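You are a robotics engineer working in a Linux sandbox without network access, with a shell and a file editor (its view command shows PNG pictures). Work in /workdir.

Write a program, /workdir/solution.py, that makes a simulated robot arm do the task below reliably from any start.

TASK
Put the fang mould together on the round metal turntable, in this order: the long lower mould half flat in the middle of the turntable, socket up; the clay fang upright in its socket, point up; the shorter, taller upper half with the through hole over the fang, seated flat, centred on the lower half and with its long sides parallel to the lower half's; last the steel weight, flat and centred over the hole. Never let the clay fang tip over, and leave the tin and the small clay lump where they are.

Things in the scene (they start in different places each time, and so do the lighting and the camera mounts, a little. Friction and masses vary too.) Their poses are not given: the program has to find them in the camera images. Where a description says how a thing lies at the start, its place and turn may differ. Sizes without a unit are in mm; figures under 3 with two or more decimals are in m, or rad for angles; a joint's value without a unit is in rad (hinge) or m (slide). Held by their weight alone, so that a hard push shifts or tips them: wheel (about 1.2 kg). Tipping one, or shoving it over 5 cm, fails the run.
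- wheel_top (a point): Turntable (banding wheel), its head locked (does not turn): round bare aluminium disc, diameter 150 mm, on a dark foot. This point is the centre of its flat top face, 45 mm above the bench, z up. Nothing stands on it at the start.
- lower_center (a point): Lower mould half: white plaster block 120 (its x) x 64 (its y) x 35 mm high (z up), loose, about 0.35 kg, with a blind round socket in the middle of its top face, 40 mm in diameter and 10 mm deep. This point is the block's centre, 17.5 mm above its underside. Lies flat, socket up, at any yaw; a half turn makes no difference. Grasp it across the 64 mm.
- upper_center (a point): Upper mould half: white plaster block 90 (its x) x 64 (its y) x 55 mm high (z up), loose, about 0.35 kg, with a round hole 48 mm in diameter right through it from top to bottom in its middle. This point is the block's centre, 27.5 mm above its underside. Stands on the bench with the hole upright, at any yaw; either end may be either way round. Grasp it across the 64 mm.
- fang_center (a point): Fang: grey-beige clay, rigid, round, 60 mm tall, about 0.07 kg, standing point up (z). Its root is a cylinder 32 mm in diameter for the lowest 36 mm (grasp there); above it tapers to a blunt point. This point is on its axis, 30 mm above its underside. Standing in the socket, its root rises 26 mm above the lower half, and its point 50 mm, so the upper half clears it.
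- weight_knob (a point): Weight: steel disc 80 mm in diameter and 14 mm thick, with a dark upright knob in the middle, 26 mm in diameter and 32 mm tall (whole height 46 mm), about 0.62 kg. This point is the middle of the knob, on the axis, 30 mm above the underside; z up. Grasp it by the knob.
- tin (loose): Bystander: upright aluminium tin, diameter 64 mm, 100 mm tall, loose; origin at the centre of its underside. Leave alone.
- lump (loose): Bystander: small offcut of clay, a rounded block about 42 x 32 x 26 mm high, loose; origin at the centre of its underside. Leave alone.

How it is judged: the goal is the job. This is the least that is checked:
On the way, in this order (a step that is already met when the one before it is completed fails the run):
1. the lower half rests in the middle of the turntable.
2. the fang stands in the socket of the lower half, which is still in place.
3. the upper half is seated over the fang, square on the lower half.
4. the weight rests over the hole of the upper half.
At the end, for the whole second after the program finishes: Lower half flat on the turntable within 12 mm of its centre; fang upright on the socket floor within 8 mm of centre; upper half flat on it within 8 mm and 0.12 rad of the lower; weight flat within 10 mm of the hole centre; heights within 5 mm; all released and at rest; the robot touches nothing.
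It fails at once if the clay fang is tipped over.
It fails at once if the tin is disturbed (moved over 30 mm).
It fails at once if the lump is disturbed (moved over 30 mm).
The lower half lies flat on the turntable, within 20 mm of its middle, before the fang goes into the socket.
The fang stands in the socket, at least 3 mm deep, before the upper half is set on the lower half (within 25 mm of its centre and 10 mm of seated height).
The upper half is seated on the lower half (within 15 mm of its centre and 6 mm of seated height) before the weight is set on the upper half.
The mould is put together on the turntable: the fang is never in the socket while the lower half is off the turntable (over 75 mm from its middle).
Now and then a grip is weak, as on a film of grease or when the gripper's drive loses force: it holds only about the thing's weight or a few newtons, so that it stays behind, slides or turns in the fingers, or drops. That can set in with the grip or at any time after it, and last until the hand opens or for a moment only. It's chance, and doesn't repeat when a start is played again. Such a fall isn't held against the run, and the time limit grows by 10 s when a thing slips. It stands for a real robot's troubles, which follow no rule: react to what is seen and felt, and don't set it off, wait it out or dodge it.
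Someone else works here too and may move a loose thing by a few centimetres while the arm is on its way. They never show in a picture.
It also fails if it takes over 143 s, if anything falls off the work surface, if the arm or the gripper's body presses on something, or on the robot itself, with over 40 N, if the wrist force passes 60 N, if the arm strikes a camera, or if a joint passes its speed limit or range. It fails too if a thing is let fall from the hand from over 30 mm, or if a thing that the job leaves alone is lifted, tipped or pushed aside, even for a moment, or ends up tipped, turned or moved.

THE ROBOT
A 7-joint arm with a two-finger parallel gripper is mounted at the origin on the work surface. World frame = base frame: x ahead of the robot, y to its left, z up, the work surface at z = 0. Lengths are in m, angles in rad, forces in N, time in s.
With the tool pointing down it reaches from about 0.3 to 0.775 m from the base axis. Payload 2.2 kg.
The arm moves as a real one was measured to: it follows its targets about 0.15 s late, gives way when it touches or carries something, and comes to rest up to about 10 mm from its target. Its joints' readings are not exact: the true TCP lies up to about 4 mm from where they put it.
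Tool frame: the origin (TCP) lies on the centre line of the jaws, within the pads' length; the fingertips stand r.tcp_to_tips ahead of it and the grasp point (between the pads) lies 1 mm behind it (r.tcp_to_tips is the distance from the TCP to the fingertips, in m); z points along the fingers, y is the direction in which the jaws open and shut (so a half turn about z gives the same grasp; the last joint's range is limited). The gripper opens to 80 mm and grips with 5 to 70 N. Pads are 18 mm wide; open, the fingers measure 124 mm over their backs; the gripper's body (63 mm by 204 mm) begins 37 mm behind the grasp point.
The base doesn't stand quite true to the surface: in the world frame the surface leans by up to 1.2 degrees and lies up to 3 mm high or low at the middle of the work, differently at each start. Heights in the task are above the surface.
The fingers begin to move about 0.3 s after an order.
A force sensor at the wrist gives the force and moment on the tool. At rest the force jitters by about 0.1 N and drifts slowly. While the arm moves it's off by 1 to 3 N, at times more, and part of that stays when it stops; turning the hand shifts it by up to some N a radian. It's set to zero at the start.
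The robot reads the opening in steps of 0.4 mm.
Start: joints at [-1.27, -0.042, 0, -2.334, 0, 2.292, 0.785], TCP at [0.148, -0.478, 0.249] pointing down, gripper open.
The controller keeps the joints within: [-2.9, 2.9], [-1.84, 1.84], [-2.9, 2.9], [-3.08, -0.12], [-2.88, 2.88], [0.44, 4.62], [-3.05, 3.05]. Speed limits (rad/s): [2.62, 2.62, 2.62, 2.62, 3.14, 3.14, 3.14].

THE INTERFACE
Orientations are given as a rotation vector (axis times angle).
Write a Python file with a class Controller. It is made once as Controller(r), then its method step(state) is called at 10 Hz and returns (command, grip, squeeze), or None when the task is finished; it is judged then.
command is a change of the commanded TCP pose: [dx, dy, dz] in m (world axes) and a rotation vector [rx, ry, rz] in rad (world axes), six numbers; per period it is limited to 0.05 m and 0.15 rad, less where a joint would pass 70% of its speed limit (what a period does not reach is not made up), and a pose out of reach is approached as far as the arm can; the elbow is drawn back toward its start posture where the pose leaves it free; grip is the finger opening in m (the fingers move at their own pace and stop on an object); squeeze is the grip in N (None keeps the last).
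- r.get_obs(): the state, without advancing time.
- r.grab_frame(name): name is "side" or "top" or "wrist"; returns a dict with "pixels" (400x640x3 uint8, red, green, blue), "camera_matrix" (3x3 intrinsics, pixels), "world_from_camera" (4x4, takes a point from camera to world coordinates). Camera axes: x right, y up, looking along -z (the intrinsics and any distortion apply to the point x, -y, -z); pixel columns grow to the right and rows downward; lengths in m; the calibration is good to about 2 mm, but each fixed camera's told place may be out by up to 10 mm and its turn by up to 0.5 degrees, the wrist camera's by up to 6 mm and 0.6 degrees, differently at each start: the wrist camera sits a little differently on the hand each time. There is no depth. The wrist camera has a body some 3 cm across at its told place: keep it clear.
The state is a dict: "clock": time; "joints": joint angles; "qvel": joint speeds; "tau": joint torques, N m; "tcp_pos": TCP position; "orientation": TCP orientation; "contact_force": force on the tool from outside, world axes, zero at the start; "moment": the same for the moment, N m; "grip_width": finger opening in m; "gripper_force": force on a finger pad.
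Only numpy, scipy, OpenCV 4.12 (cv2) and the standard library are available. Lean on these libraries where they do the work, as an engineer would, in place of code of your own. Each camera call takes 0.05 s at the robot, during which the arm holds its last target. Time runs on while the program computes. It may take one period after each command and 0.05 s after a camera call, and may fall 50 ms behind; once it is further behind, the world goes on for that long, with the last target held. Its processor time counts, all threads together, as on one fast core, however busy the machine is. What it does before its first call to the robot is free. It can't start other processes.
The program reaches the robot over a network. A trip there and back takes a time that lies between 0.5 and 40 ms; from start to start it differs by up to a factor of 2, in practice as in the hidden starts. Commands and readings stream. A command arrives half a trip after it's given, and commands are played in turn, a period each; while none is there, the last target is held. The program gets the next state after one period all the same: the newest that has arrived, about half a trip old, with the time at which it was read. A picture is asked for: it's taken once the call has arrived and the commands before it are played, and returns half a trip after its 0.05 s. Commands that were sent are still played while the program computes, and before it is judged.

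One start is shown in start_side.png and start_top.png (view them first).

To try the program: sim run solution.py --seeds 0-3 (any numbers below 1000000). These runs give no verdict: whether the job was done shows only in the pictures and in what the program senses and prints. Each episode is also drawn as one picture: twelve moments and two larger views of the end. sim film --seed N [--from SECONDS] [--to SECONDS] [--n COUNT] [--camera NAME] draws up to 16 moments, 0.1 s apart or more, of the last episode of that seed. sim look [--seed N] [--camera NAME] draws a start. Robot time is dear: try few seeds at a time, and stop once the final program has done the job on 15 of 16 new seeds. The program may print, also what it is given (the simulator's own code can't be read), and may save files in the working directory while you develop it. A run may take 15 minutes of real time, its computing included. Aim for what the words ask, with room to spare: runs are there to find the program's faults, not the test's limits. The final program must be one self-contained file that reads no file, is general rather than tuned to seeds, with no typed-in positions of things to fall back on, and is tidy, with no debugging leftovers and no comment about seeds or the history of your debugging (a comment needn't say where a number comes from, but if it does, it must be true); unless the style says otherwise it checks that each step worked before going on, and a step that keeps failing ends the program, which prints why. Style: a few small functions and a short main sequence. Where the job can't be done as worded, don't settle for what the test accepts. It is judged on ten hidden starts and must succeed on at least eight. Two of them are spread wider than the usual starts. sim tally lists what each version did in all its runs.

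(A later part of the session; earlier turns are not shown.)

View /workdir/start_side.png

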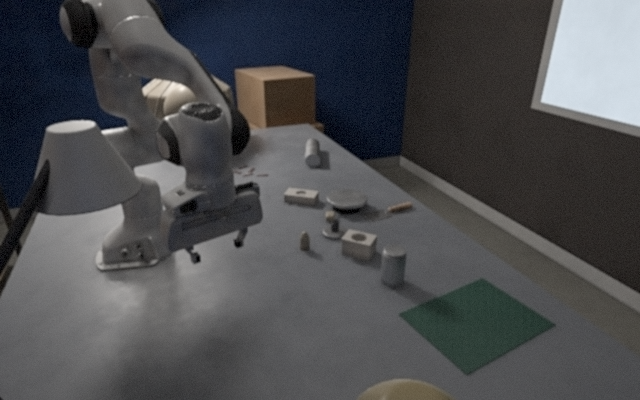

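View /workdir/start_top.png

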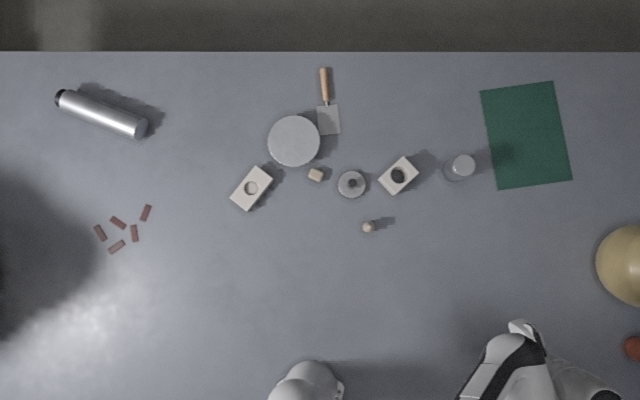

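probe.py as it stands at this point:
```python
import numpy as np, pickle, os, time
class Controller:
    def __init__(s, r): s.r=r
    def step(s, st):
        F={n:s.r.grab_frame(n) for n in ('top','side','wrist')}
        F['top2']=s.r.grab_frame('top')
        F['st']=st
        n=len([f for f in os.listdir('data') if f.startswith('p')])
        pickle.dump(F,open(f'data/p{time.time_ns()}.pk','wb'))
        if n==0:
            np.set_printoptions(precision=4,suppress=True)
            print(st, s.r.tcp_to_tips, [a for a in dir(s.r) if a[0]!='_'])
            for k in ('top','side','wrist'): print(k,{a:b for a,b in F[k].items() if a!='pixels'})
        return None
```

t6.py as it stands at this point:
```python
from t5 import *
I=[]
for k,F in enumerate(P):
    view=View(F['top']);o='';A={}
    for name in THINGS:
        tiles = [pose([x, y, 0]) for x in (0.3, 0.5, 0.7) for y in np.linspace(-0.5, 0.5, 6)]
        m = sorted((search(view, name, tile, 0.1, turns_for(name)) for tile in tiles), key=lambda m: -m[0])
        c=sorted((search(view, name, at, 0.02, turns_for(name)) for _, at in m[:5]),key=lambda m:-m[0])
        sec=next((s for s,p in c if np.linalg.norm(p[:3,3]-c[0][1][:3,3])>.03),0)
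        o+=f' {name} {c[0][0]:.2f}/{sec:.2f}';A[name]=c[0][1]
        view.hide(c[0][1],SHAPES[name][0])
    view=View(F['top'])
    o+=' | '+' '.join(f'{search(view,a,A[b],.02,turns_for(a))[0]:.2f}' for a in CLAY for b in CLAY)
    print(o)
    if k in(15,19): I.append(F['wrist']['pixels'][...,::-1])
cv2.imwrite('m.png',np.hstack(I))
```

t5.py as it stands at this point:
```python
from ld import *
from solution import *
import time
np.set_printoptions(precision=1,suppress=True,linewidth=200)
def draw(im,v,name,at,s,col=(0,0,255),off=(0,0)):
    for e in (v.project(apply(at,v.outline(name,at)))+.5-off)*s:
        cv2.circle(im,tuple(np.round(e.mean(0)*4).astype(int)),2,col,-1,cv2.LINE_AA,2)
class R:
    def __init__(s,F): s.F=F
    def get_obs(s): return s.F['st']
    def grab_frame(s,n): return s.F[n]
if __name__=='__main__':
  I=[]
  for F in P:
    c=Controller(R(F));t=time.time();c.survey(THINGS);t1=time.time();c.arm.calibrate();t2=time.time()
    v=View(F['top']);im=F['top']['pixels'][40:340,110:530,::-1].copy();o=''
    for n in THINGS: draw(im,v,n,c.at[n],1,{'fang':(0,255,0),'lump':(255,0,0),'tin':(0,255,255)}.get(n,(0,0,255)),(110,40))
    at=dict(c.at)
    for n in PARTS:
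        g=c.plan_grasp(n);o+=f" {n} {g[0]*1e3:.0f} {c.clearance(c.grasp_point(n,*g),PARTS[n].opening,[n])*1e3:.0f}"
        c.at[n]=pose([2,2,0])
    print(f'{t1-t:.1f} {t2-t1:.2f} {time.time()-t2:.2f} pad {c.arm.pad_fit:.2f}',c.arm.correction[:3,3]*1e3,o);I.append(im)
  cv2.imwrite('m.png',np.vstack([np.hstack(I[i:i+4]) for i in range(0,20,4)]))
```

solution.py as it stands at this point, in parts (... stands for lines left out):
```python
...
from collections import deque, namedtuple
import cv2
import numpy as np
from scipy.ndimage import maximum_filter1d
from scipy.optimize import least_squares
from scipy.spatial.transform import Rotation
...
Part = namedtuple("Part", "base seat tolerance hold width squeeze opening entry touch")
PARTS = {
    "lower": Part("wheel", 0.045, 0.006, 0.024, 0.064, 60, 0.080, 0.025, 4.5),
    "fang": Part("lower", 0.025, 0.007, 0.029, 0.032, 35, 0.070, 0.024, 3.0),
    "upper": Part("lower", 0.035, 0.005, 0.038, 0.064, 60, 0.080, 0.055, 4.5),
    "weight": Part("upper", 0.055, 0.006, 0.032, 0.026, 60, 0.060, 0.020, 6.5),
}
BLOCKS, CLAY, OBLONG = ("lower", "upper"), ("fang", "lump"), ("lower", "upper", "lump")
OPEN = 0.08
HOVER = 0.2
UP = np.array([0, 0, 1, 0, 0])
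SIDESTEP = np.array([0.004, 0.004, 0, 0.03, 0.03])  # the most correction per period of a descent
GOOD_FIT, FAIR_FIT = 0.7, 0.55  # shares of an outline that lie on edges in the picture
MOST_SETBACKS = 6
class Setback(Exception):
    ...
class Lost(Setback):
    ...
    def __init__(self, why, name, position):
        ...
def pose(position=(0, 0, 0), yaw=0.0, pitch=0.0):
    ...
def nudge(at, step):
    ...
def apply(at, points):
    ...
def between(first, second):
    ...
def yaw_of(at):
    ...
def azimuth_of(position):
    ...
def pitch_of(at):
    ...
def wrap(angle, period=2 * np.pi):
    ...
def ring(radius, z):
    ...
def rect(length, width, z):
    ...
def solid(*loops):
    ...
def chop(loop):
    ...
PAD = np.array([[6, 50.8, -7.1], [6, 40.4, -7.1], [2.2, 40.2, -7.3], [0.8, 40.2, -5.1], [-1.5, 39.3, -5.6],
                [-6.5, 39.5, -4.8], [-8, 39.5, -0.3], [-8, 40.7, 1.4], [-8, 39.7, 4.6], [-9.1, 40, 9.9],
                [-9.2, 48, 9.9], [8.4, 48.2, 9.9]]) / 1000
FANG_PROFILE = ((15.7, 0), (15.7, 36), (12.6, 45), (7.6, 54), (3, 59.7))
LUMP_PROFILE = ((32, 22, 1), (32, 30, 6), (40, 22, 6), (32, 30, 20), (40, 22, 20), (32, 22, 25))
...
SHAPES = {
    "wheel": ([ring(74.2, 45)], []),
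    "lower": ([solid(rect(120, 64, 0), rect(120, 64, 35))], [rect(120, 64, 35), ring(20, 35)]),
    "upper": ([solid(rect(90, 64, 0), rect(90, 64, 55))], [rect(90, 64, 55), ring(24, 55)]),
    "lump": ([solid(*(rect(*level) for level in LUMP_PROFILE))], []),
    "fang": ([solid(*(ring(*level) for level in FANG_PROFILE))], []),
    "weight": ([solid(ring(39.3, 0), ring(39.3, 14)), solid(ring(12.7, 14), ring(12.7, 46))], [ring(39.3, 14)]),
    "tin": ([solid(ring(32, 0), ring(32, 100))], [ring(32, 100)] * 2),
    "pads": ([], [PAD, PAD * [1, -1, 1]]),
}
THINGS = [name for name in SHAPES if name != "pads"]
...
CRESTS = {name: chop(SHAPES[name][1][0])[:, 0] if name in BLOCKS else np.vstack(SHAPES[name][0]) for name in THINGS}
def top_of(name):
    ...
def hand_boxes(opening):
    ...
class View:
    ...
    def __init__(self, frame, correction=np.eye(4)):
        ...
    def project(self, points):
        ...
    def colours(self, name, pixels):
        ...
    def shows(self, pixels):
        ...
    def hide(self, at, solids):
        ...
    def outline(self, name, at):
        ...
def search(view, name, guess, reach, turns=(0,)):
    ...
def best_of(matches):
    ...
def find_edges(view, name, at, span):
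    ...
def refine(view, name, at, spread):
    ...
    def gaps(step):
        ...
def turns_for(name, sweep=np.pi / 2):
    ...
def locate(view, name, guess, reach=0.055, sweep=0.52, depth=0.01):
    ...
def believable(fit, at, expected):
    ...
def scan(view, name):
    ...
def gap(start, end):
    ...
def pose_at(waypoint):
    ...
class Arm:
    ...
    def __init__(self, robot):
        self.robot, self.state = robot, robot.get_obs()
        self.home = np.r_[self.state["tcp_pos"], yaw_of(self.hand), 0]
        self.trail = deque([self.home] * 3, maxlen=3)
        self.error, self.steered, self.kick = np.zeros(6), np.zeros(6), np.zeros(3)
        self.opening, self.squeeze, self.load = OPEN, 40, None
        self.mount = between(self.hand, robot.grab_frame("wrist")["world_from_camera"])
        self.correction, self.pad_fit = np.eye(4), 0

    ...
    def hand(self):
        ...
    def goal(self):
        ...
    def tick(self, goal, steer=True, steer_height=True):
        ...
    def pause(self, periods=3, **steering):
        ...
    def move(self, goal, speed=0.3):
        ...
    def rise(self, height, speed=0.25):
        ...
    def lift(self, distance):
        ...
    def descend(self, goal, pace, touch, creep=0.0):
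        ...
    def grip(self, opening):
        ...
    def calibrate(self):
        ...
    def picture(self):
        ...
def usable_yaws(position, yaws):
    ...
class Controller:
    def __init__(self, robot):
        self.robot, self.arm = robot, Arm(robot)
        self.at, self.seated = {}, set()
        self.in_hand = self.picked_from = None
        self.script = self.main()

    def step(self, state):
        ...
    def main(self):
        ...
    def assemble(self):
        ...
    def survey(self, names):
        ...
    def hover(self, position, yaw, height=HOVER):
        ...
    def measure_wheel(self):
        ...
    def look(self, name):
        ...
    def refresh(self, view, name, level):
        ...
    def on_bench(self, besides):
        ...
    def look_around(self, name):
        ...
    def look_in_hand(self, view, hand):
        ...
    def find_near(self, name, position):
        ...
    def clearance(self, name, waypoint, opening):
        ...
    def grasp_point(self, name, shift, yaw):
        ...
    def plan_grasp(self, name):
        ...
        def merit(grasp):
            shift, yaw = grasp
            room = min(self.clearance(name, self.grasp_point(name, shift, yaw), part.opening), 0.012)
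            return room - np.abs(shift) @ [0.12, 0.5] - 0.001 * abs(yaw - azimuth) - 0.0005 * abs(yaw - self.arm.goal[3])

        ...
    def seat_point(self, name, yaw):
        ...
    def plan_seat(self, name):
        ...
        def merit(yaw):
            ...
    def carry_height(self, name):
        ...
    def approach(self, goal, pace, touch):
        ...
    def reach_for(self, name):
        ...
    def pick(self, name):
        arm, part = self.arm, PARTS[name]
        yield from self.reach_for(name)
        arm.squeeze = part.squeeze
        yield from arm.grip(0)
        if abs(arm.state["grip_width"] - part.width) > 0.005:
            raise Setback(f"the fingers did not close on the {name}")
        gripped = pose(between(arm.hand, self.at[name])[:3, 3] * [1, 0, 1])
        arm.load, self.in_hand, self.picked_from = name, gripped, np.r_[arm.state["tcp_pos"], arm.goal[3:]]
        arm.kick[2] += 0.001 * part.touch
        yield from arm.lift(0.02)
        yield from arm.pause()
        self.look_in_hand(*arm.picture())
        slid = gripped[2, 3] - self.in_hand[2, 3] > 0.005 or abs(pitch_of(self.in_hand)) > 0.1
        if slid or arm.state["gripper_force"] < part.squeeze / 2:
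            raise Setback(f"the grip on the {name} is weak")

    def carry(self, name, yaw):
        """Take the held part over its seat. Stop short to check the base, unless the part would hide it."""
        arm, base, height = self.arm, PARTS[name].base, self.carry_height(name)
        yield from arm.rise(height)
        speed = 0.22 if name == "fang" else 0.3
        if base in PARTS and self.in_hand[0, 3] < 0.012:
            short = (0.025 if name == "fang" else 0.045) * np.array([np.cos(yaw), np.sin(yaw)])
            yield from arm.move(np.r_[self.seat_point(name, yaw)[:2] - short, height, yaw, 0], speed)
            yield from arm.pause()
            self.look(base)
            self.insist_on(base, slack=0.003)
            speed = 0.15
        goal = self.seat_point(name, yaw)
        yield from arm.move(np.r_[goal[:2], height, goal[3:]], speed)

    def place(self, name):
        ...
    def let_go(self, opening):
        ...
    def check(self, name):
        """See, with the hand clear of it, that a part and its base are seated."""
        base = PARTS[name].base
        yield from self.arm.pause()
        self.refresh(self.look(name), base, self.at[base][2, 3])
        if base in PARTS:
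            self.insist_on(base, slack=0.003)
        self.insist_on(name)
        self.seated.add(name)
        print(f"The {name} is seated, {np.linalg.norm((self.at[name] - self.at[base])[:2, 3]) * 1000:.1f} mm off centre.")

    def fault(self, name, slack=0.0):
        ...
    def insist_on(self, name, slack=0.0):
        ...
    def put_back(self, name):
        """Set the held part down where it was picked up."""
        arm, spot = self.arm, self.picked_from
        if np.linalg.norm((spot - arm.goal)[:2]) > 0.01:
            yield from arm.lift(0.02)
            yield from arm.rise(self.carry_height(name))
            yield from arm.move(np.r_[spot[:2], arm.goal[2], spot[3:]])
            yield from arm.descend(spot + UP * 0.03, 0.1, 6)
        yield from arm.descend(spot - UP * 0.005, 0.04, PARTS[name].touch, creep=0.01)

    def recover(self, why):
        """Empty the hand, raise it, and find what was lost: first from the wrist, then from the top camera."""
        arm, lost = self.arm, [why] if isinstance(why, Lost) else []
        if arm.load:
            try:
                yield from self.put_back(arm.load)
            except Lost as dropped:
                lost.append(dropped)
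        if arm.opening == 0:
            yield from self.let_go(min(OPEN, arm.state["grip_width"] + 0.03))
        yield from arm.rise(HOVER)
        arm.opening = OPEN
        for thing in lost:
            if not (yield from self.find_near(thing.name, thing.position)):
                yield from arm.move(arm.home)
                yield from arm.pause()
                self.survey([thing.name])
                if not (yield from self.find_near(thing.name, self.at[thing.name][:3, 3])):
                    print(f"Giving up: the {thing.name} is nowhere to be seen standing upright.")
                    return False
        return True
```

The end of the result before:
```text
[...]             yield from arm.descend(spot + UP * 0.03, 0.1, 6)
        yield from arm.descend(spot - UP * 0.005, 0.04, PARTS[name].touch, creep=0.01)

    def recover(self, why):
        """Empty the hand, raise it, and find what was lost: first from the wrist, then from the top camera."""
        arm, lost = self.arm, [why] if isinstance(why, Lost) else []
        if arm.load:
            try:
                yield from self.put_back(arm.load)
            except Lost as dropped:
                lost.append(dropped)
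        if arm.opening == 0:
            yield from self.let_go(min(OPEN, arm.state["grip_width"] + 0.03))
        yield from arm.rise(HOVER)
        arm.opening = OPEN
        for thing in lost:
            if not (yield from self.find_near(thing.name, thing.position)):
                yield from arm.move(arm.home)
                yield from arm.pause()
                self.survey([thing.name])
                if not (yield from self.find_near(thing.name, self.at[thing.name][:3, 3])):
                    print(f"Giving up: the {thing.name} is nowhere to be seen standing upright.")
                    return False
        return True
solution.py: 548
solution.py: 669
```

```bash
cd /workdir; python3 - <<'E'
s=open('solution.py').read()
def rep(a,b):
    global s
    assert a in s,a
    s=s.replace(a,b)
def span(a,b,new):
    global s
    i=s.index(a);j=s.index(b,i) if b else len(s)
    s=s[:i]+new+s[j:]
span('        gripped = pose(between','    def carry(self','''        self.gripped = self.in_hand = pose(between(arm.hand, self.at[name])[:3, 3] * [1, 0, 1])
        arm.load, self.picked_from = name, np.r_[arm.state["tcp_pos"], arm.goal[3:]]
        arm.kick[2] += 0.001 * part.touch  # the arm sags under the load
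        yield from arm.lift(0.02)
        yield from arm.pause()
        self.check_grip(name)
        yield from arm.rise(self.carry_height(name))
        self.check_grip(name)

    def check_grip(self, name):
        self.look_in_hand(*self.arm.picture())
        slid = self.gripped[2, 3] - self.in_hand[2, 3] > 0.005 or abs(pitch_of(self.in_hand)) > 0.1
        if slid or self.arm.state["gripper_force"] < PARTS[name].squeeze / 2:
            raise Setback(f"the grip on the {name} is weak")

''')
rep('''self.carry_height(name)
        yield from arm.rise(height)
''','''self.carry_height(name)
''')
rep('self.in_hand = self.picked_from = None','self.in_hand = self.gripped = self.picked_from = None')
rep('''            yield from arm.descend(spot + UP * 0.03, 0.1, 6)
        yield from arm.descend(spot - UP * 0.005, 0.04, PARTS[name].touch, creep=0.01)
''','''        rest_height = self.at[name][2, 3] - self.in_hand[2, 3]
        yield from arm.descend(np.r_[spot[:2], rest_height - 0.01, spot[3:]], 0.08, PARTS[name].touch, creep=0.018)
''')
rep('''        for thing in lost:
''','''        for thing in lost:
            self.seated.discard(thing.name)
''')
rep('''            return room - np.abs(shift) @ [0.12, 0.5] - 0.001 * abs(yaw - azimuth) - 0.0005 * abs(yaw - self.arm.goal[3])
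''','''            turning = 2 * abs(yaw - azimuth) + abs(yaw - self.arm.goal[3])
            return room - np.abs(shift) @ [0.12, 0.5] - 0.0005 * turning
''')
rep('''        print(f"The {name} is seated, {np.linalg.norm((self.at[name] - self.at[base])[:2, 3]) * 1000:.1f} mm off centre.")
''','''        off = np.linalg.norm((self.at[name] - self.at[base])[:2, 3])
        print(f"The {name} is seated, {off * 1000:.1f} mm off centre.")
''')
rep('''        self.error, self.steered, self.kick = np.zeros(6), np.zeros(6), np.zeros(3)
''','''        self.error, self.steered = np.zeros(6), np.zeros(6)
        self.kick = np.zeros(3)  # added once to the next command, against a known change of friction or load
''')
open('solution.py','w').write(s)
E
mkdir old; mv data/p*.pk old/; sim run probe.py --seeds 100-139 | tail -1; python3 t6.py | cut -d'|' -f1; sed -i 's/for i in range(0,20,4)/for i in range(0,40,5)/; s/I\[i:i+4\]/I[i:i+5]/; s/I.append(im)/I.append(im[30:290,20:410])/' t5.py; python3 t5.py | cut -c9-
```

View /workdir/m.png

```text
40 run
 wheel 0.95/0.37 lower 0.92/0.60 upper 0.93/0.49 lump 0.86/0.70 fang 0.96/0.67 weight 0.88/0.51 tin 0.85/0.61 
 wheel 0.95/0.49 lower 0.88/0.66 upper 0.93/0.43 lump 0.86/0.74 fang 0.96/0.62 weight 0.90/0.51 tin 0.82/0.42 
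 wheel 0.96/0.49 lower 0.90/0.64 upper 0.93/0.54 lump 0.88/0.72 fang 0.97/0.66 weight 0.77/0.53 tin 0.86/0.55 
 wheel 0.95/0.40 lower 0.93/0.63 upper 0.90/0.46 lump 0.87/0.71 fang 0.83/0.58 weight 0.89/0.50 tin 0.66/0.61 
 wheel 0.98/0.40 lower 0.91/0.69 upper 0.85/0.46 lump 0.88/0.59 fang 0.95/0.71 weight 0.90/0.60 tin 0.83/0.56 
 wheel 0.98/0.54 lower 0.90/0.71 upper 0.88/0.54 lump 0.89/0.73 fang 0.89/0.63 weight 0.92/0.41 tin 0.85/0.58 
 wheel 0.95/0.45 lower 0.89/0.60 upper 0.86/0.56 lump 0.89/0.72 fang 0.96/0.63 weight 0.93/0.50 tin 0.91/0.49 
 wheel 0.98/0.48 lower 0.89/0.63 upper 0.91/0.47 lump 0.87/0.56 fang 0.96/0.65 weight 0.91/0.53 tin 0.76/0.60 
 wheel 0.96/0.40 lower 0.90/0.61 upper 0.87/0.45 lump 0.89/0.75 fang 0.96/0.62 weight 0.95/0.55 tin 0.84/0.58 
 wheel 0.98/0.50 lower 0.91/0.69 upper 0.90/0.51 lump 0.88/0.69 fang 0.97/0.78 weight 0.93/0.53 tin 0.90/0.61 
 wheel 0.94/0.51 lower 0.90/0.58 upper 0.89/0.51 lump 0.89/0.72 fang 0.96/0.62 weight 0.91/0.50 tin 0.83/0.53 
 wheel 0.94/0.56 lower 0.90/0.67 upper 0.91/0.53 lump 0.90/0.71 fang 0.94/0.66 weight 0.90/0.44 tin 0.71/0.55 
 wheel 0.96/0.45 lower 0.92/0.63 upper 0.89/0.46 lump 0.85/0.69 fang 0.97/0.65 weight 0.84/0.56 tin 0.81/0.55 
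 wheel 0.98/0.43 lower 0.91/0.61 upper 0.92/0.45 lump 0.87/0.66 fang 0.96/0.62 weight 0.86/0.51 tin 0.84/0.53 
 wheel 0.94/0.49 lower 0.90/0.67 upper 0.89/0.54 lump 0.87/0.75 fang 0.96/0.81 weight 0.95/0.53 tin 0.81/0.61 
 wheel 0.97/0.42 lower 0.92/0.59 upper 0.90/0.48 lump 0.89/0.70 fang 0.96/0.63 weight 0.79/0.54 tin 0.85/0.52 
 wheel 0.98/0.37 lower 0.92/0.56 upper 0.90/0.54 lump 0.88/0.74 fang 0.95/0.62 weight 0.86/0.44 tin 0.83/0.62 
 wheel 0.95/0.37 lower 0.89/0.68 upper 0.92/0.49 lump 0.89/0.72 fang 0.92/0.63 weight 0.90/0.54 tin 0.79/0.55 
 wheel 0.92/0.45 lower 0.88/0.68 upper 0.95/0.46 lump 0.89/0.72 fang 0.97/0.64 weight 0.91/0.50 tin 0.78/0.47 
 wheel 0.98/0.51 lower 0.93/0.61 upper 0.91/0.49 lump 0.90/0.70 fang 0.95/0.62 weight 0.93/0.54 tin 0.83/0.53 
 wheel 0.98/0.35 lower 0.93/0.63 upper 0.92/0.50 lump 0.88/0.73 fang 0.96/0.61 weight 0.91/0.53 tin 0.85/0.60 
 wheel 0.99/0.34 lower 0.89/0.63 upper 0.90/0.47 lump 0.86/0.74 fang 0.96/0.66 weight 0.92/0.60 tin 0.83/0.48 
 wheel 0.97/0.45 lower 0.92/0.61 upper 0.91/0.48 lump 0.88/0.71 fang 0.94/0.62 weight 0.78/0.60 tin 0.85/0.39 
 wheel 0.97/0.46 lower 0.87/0.69 upper 0.91/0.49 lump 0.86/0.69 fang 0.93/0.62 weight 0.80/0.53 tin 0.80/0.55 
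 wheel 0.97/0.37 lower 0.92/0.73 upper 0.91/0.49 lump 0.88/0.76 fang 0.97/0.64 weight 0.85/0.56 tin 0.87/0.64 
 wheel 0.96/0.37 lower 0.93/0.60 upper 0.90/0.48 lump 0.87/0.72 fang 0.96/0.61 weight 0.90/0.53 tin 0.82/0.59 
 wheel 0.99/0.36 lower 0.94/0.60 upper 0.90/0.49 lump 0.90/0.75 fang 0.95/0.69 weight 0.93/0.47 tin 0.75/0.67 
 wheel 0.95/0.40 lower 0.92/0.53 upper 0.82/0.63 lump 0.88/0.70 fang 0.96/0.67 weight 0.95/0.47 tin 0.83/0.54 
 wheel 0.98/0.46 lower 0.89/0.61 upper 0.87/0.49 lump 0.87/0.73 fang 0.96/0.66 weight 0.85/0.51 tin 0.82/0.57 
 wheel 0.98/0.30 lower 0.93/0.68 upper 0.93/0.51 lump 0.88/0.74 fang 0.97/0.63 weight 0.93/0.49 tin 0.72/0.59 
 wheel 0.97/0.50 lower 0.91/0.63 upper 0.94/0.58 lump 0.90/0.76 fang 0.97/0.60 weight 0.67/0.52 tin 0.75/0.58 
 wheel 0.96/0.49 lower 0.94/0.69 upper 0.88/0.57 lump 0.87/0.75 fang 0.94/0.63 weight 0.74/0.56 tin 0.77/0.65 
 wheel 0.98/0.42 lower 0.90/0.66 upper 0.91/0.47 lump 0.88/0.74 fang 0.96/0.61 weight 0.90/0.55 tin 0.86/0.65 
 wheel 0.92/0.36 lower 0.90/0.61 upper 0.92/0.52 lump 0.86/0.74 fang 0.97/0.66 weight 0.90/0.53 tin 0.77/0.41 
 wheel 0.97/0.38 lower 0.93/0.67 upper 0.90/0.49 lump 0.88/0.68 fang 0.94/0.62 weight 0.87/0.55 tin 0.86/0.57 
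 wheel 0.97/0.33 lower 0.90/0.60 upper 0.88/0.47 lump 0.86/0.73 fang 0.94/0.63 weight 0.88/0.49 tin 0.87/0.53 
 wheel 0.97/0.48 lower 0.93/0.64 upper 0.87/0.53 lump 0.88/0.76 fang 0.97/0.69 weight 0.93/0.45 tin 0.80/0.55 
 wheel 0.96/0.49 lower 0.93/0.50 upper 0.91/0.56 lump 0.87/0.70 fang 0.95/0.64 weight 0.85/0.47 tin 0.85/0.60 
 wheel 0.94/0.50 lower 0.92/0.67 upper 0.91/0.45 lump 0.88/0.74 fang 0.97/0.59 weight 0.84/0.48 tin 0.82/0.43 
 wheel 0.97/0.37 lower 0.91/0.66 upper 0.92/0.45 lump 0.86/0.74 fang 0.93/0.64 weight 0.89/0.57 tin 0.87/0.47 
Traceback (most recent call last):
  File "/workdir/t5.py", line 20, in <module>
    g=c.plan_grasp(n);o+=f" {n} {g[0]*1e3:.0f} {c.clearance(c.grasp_point(n,*g),PARTS[n].opening,[n])*1e3:.0f}"
                                 ~~~~^~~~
TypeError: can't multiply sequence by non-int of type 'float'
```

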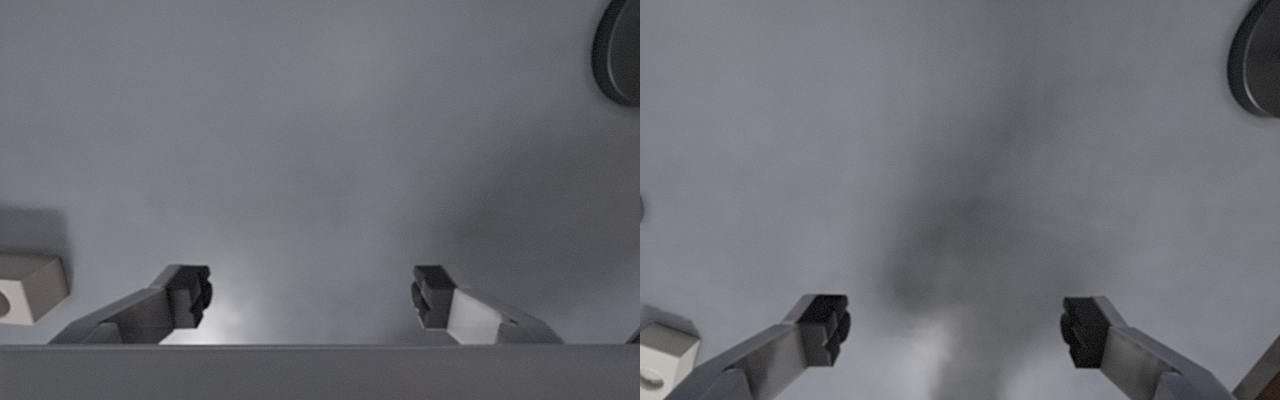

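```bash
cd /workdir; sed -i 's/{g\[0\]\*1e3:.0f} {c.clearance(c.grasp_point(n,\*g),PARTS\[n\].opening,\[n\])/{np.array(g[0])*1e3} {c.clearance(n,c.grasp_point(n,*g),PARTS[n].opening)/' t5.py; python3 t5.py | cat -n
```

View /workdir/m.png

```text
     1	3.6 0.10 0.05 pad 0.89 [-0.   4.   0.3]  lower [0. 0.] 51 fang [0. 0.] 42 upper [0. 0.] 30 weight [0. 0.] 15
     2	3.7 0.10 0.05 pad 0.96 [ 0.1  2.8 -1.4]  lower [0. 0.] 67 fang [0. 0.] 152 upper [0. 0.] 55 weight [0. 0.] 70
     3	3.8 0.11 0.05 pad 1.00 [-2.6  2.3  0.7]  lower [0. 0.] 144 fang [0. 0.] 12 upper [0. 0.] 80 weight [0. 0.] 49
     4	3.6 0.09 0.05 pad 0.98 [ 1.2 -3.4  4.3]  lower [0. 0.] 40 fang [0. 0.] 114 upper [0. 0.] 58 weight [0. 0.] 84
     5	3.7 0.11 0.05 pad 0.96 [ 1.7  3.3 -0.7]  lower [0. 0.] 70 fang [0. 0.] 35 upper [0. 0.] 253 weight [0. 0.] 88
     6	3.6 0.10 0.05 pad 0.98 [-0.6  0.3 -2.4]  lower [0. 0.] 39 fang [0. 0.] 20 upper [0. 0.] 36 weight [0. 0.] 40
     7	3.6 0.09 0.05 pad 1.00 [-0.8 -0.1  1.9]  lower [0. 0.] 78 fang [0. 0.] 177 upper [0. 0.] 32 weight [0. 0.] 17
     8	3.8 0.11 0.06 pad 0.94 [-4.3 -0.5 -1.3]  lower [0. 0.] 17 fang [0. 0.] 44 upper [0. 0.] 169 weight [0. 0.] 29
     9	3.7 0.10 0.05 pad 0.96 [-5.8 -0.9 -1.3]  lower [0. 0.] 10 fang [0. 0.] 12 upper [0. 0.] 54 weight [0. 0.] 59
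    10	3.7 0.09 0.04 pad 0.98 [0.6 3.3 3.8]  lower [ 0. -4.] 10 fang [0. 0.] 105 upper [0. 0.] 73 weight [0. 0.] 119
    11	3.5 0.10 0.05 pad 1.00 [ 0.2  4.3 -2.1]  lower [0. 0.] 22 fang [0. 0.] 22 upper [0. 0.] 112 weight [0. 0.] 112
    12	3.5 0.10 0.06 pad 0.96 [-0.3  2.2 -0.4]  lower [0. 0.] 142 fang [0. 0.] 28 upper [0. 0.] 81 weight [0. 0.] 25
    13	3.5 0.10 0.04 pad 0.98 [-0.4 -4.7 -1.7]  lower [0. 0.] 11 fang [0. 0.] 31 upper [0. 0.] 83 weight [0. 0.] 48
    14	3.7 0.10 0.05 pad 0.98 [-2.6 -0.3 -1.6]  lower [0. 0.] 83 fang [0. 0.] 67 upper [0. 0.] 54 weight [0. 0.] 80
    15	3.5 0.09 0.05 pad 1.00 [0.4 1.3 3.5]  lower [0. 0.] 214 fang [0. 0.] 15 upper [0. 0.] 82 weight [0. 0.] 20
    16	3.6 0.09 0.04 pad 0.98 [ 0.4 -3.5  5.1]  lower [0. 0.] 16 fang [0. 0.] 22 upper [0. 0.] 53 weight [0. 0.] 46
    17	3.5 0.09 0.06 pad 1.00 [ 2.8 -4.6 -0.4]  lower [0. 0.] 32 fang [0. 0.] 12 upper [0. 0.] 172 weight [0. 0.] 17
    18	3.8 0.10 0.05 pad 0.98 [ 1.8 -1.4  1.4]  lower [0. 0.] 16 fang [0. 0.] 75 upper [0. 0.] 63 weight [0. 0.] 470
    19	3.6 0.10 0.05 pad 0.98 [-0.  -3.3  4.4]  lower [0. 0.] 16 fang [0. 0.] 63 upper [0. 0.] 194 weight [0. 0.] 65
    20	3.4 0.10 0.05 pad 0.96 [-1.9  6.3 -1.4]  lower [0. 0.] 39 fang [0. 0.] 21 upper [0. 0.] 79 weight [0. 0.] 30
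    21	3.7 0.10 0.06 pad 0.94 [ 2.9 -0.9  1.2]  lower [0. 0.] 40 fang [0. 0.] 42 upper [0. 0.] 93 weight [0. 0.] 81
    22	3.7 0.11 0.06 pad 0.92 [-1.1  1.   3.6]  lower [0. 0.] 57 fang [0. 0.] 61 upper [0. 0.] 86 weight [0. 0.] 94
    23	3.6 0.10 0.04 pad 0.96 [-3.2 -2.7 -3.2]  lower [0. 0.] 34 fang [0. 0.] 22 upper [0. 0.] 15 weight [0. 0.] 34
    24	3.7 0.11 0.04 pad 1.00 [ 1.2  1.7 -2.1]  lower [0. 0.] 129 fang [0. 0.] 54 upper [0. 0.] 102 weight [0. 0.] 31
    25	3.6 0.11 0.05 pad 1.00 [0.5 3.4 2.7]  lower [0. 0.] 43 fang [0. 0.] 9 upper [0. 0.] 121 weight [0. 0.] 43
    26	3.7 0.10 0.05 pad 1.00 [-2.  -0.3 -0.9]  lower [0. 0.] 47 fang [0. 0.] 137 upper [0. 0.] 30 weight [0. 0.] 29
    27	3.4 0.09 0.05 pad 0.98 [2.4 1.5 0.5]  lower [0. 0.] 58 fang [0. 0.] 125 upper [0. 0.] 141 weight [0. 0.] 94
    28	3.5 0.11 0.04 pad 1.00 [1.9 1.4 2.7]  lower [0. 0.] 19 fang [0. 0.] 68 upper [0. 0.] 161 weight [0. 0.] 59
    29	3.6 0.11 0.06 pad 0.89 [-3.8 -3.7 -1.4]  lower [0. 0.] 142 fang [0. 0.] 19 upper [0. 0.] 153 weight [0. 0.] 90
    30	3.6 0.08 0.05 pad 1.00 [-4.2  2.7  1.4]  lower [0. 0.] 124 fang [0. 0.] 12 upper [0. 0.] 59 weight [0. 0.] 50
    31	3.4 0.10 0.05 pad 0.94 [2.3 1.5 2.3]  lower [ 0. -4.] 9 fang [0. 0.] 167 upper [0. 0.] 73 weight [0. 0.] 48
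    32	3.6 0.10 0.05 pad 1.00 [ 2.7 -2.4  0.6]  lower [0. 0.] 114 fang [0. 0.] 38 upper [0. 0.] 52 weight [0. 0.] 12
    33	3.6 0.10 0.04 pad 1.00 [-2.   0.  -2.3]  lower [0. 0.] 118 fang [0. 0.] 65 upper [0. 0.] 30 weight [0. 0.] 14
    34	3.3 0.09 0.04 pad 0.92 [ 0.1 -2.6 -3.1]  lower [0. 0.] 15 fang [0. 0.] 78 upper [0. 0.] 31 weight [0. 0.] 95
    35	3.5 0.10 0.05 pad 0.98 [ 3.7 -3.4  1.6]  lower [0. 0.] 6 fang [0. 0.] 39 upper [0. 0.] 97 weight [0. 0.] 62
    36	3.4 0.09 0.04 pad 0.99 [ 2.2 -0.   5.3]  lower [0. 0.] 69 fang [0. 0.] 56 upper [0. 0.] 101 weight [0. 0.] 24
    37	3.4 0.09 0.05 pad 0.98 [ 4.7 -2.2  2.2]  lower [0. 0.] 20 fang [0. 0.] 109 upper [0. 0.] 166 weight [0. 0.] 55
    38	3.4 0.09 0.05 pad 1.00 [-2.1 -5.  -0.9]  lower [48.  0.] 16 fang [0. 0.] 30 upper [0. 0.] 80 weight [0. 0.] 56
    39	3.3 0.09 0.04 pad 0.90 [ 6.9 -1.9 -1.1]  lower [0. 0.] 36 fang [0. 0.] 78 upper [0. 0.] 32 weight [0. 0.] 132
    40	3.4 0.09 0.04 pad 0.88 [ 1.7  3.6 -1.6]  lower [0. 0.] 15 fang [0. 0.] 26 upper [0. 0.] 57 weight [0. 0.] 66
```

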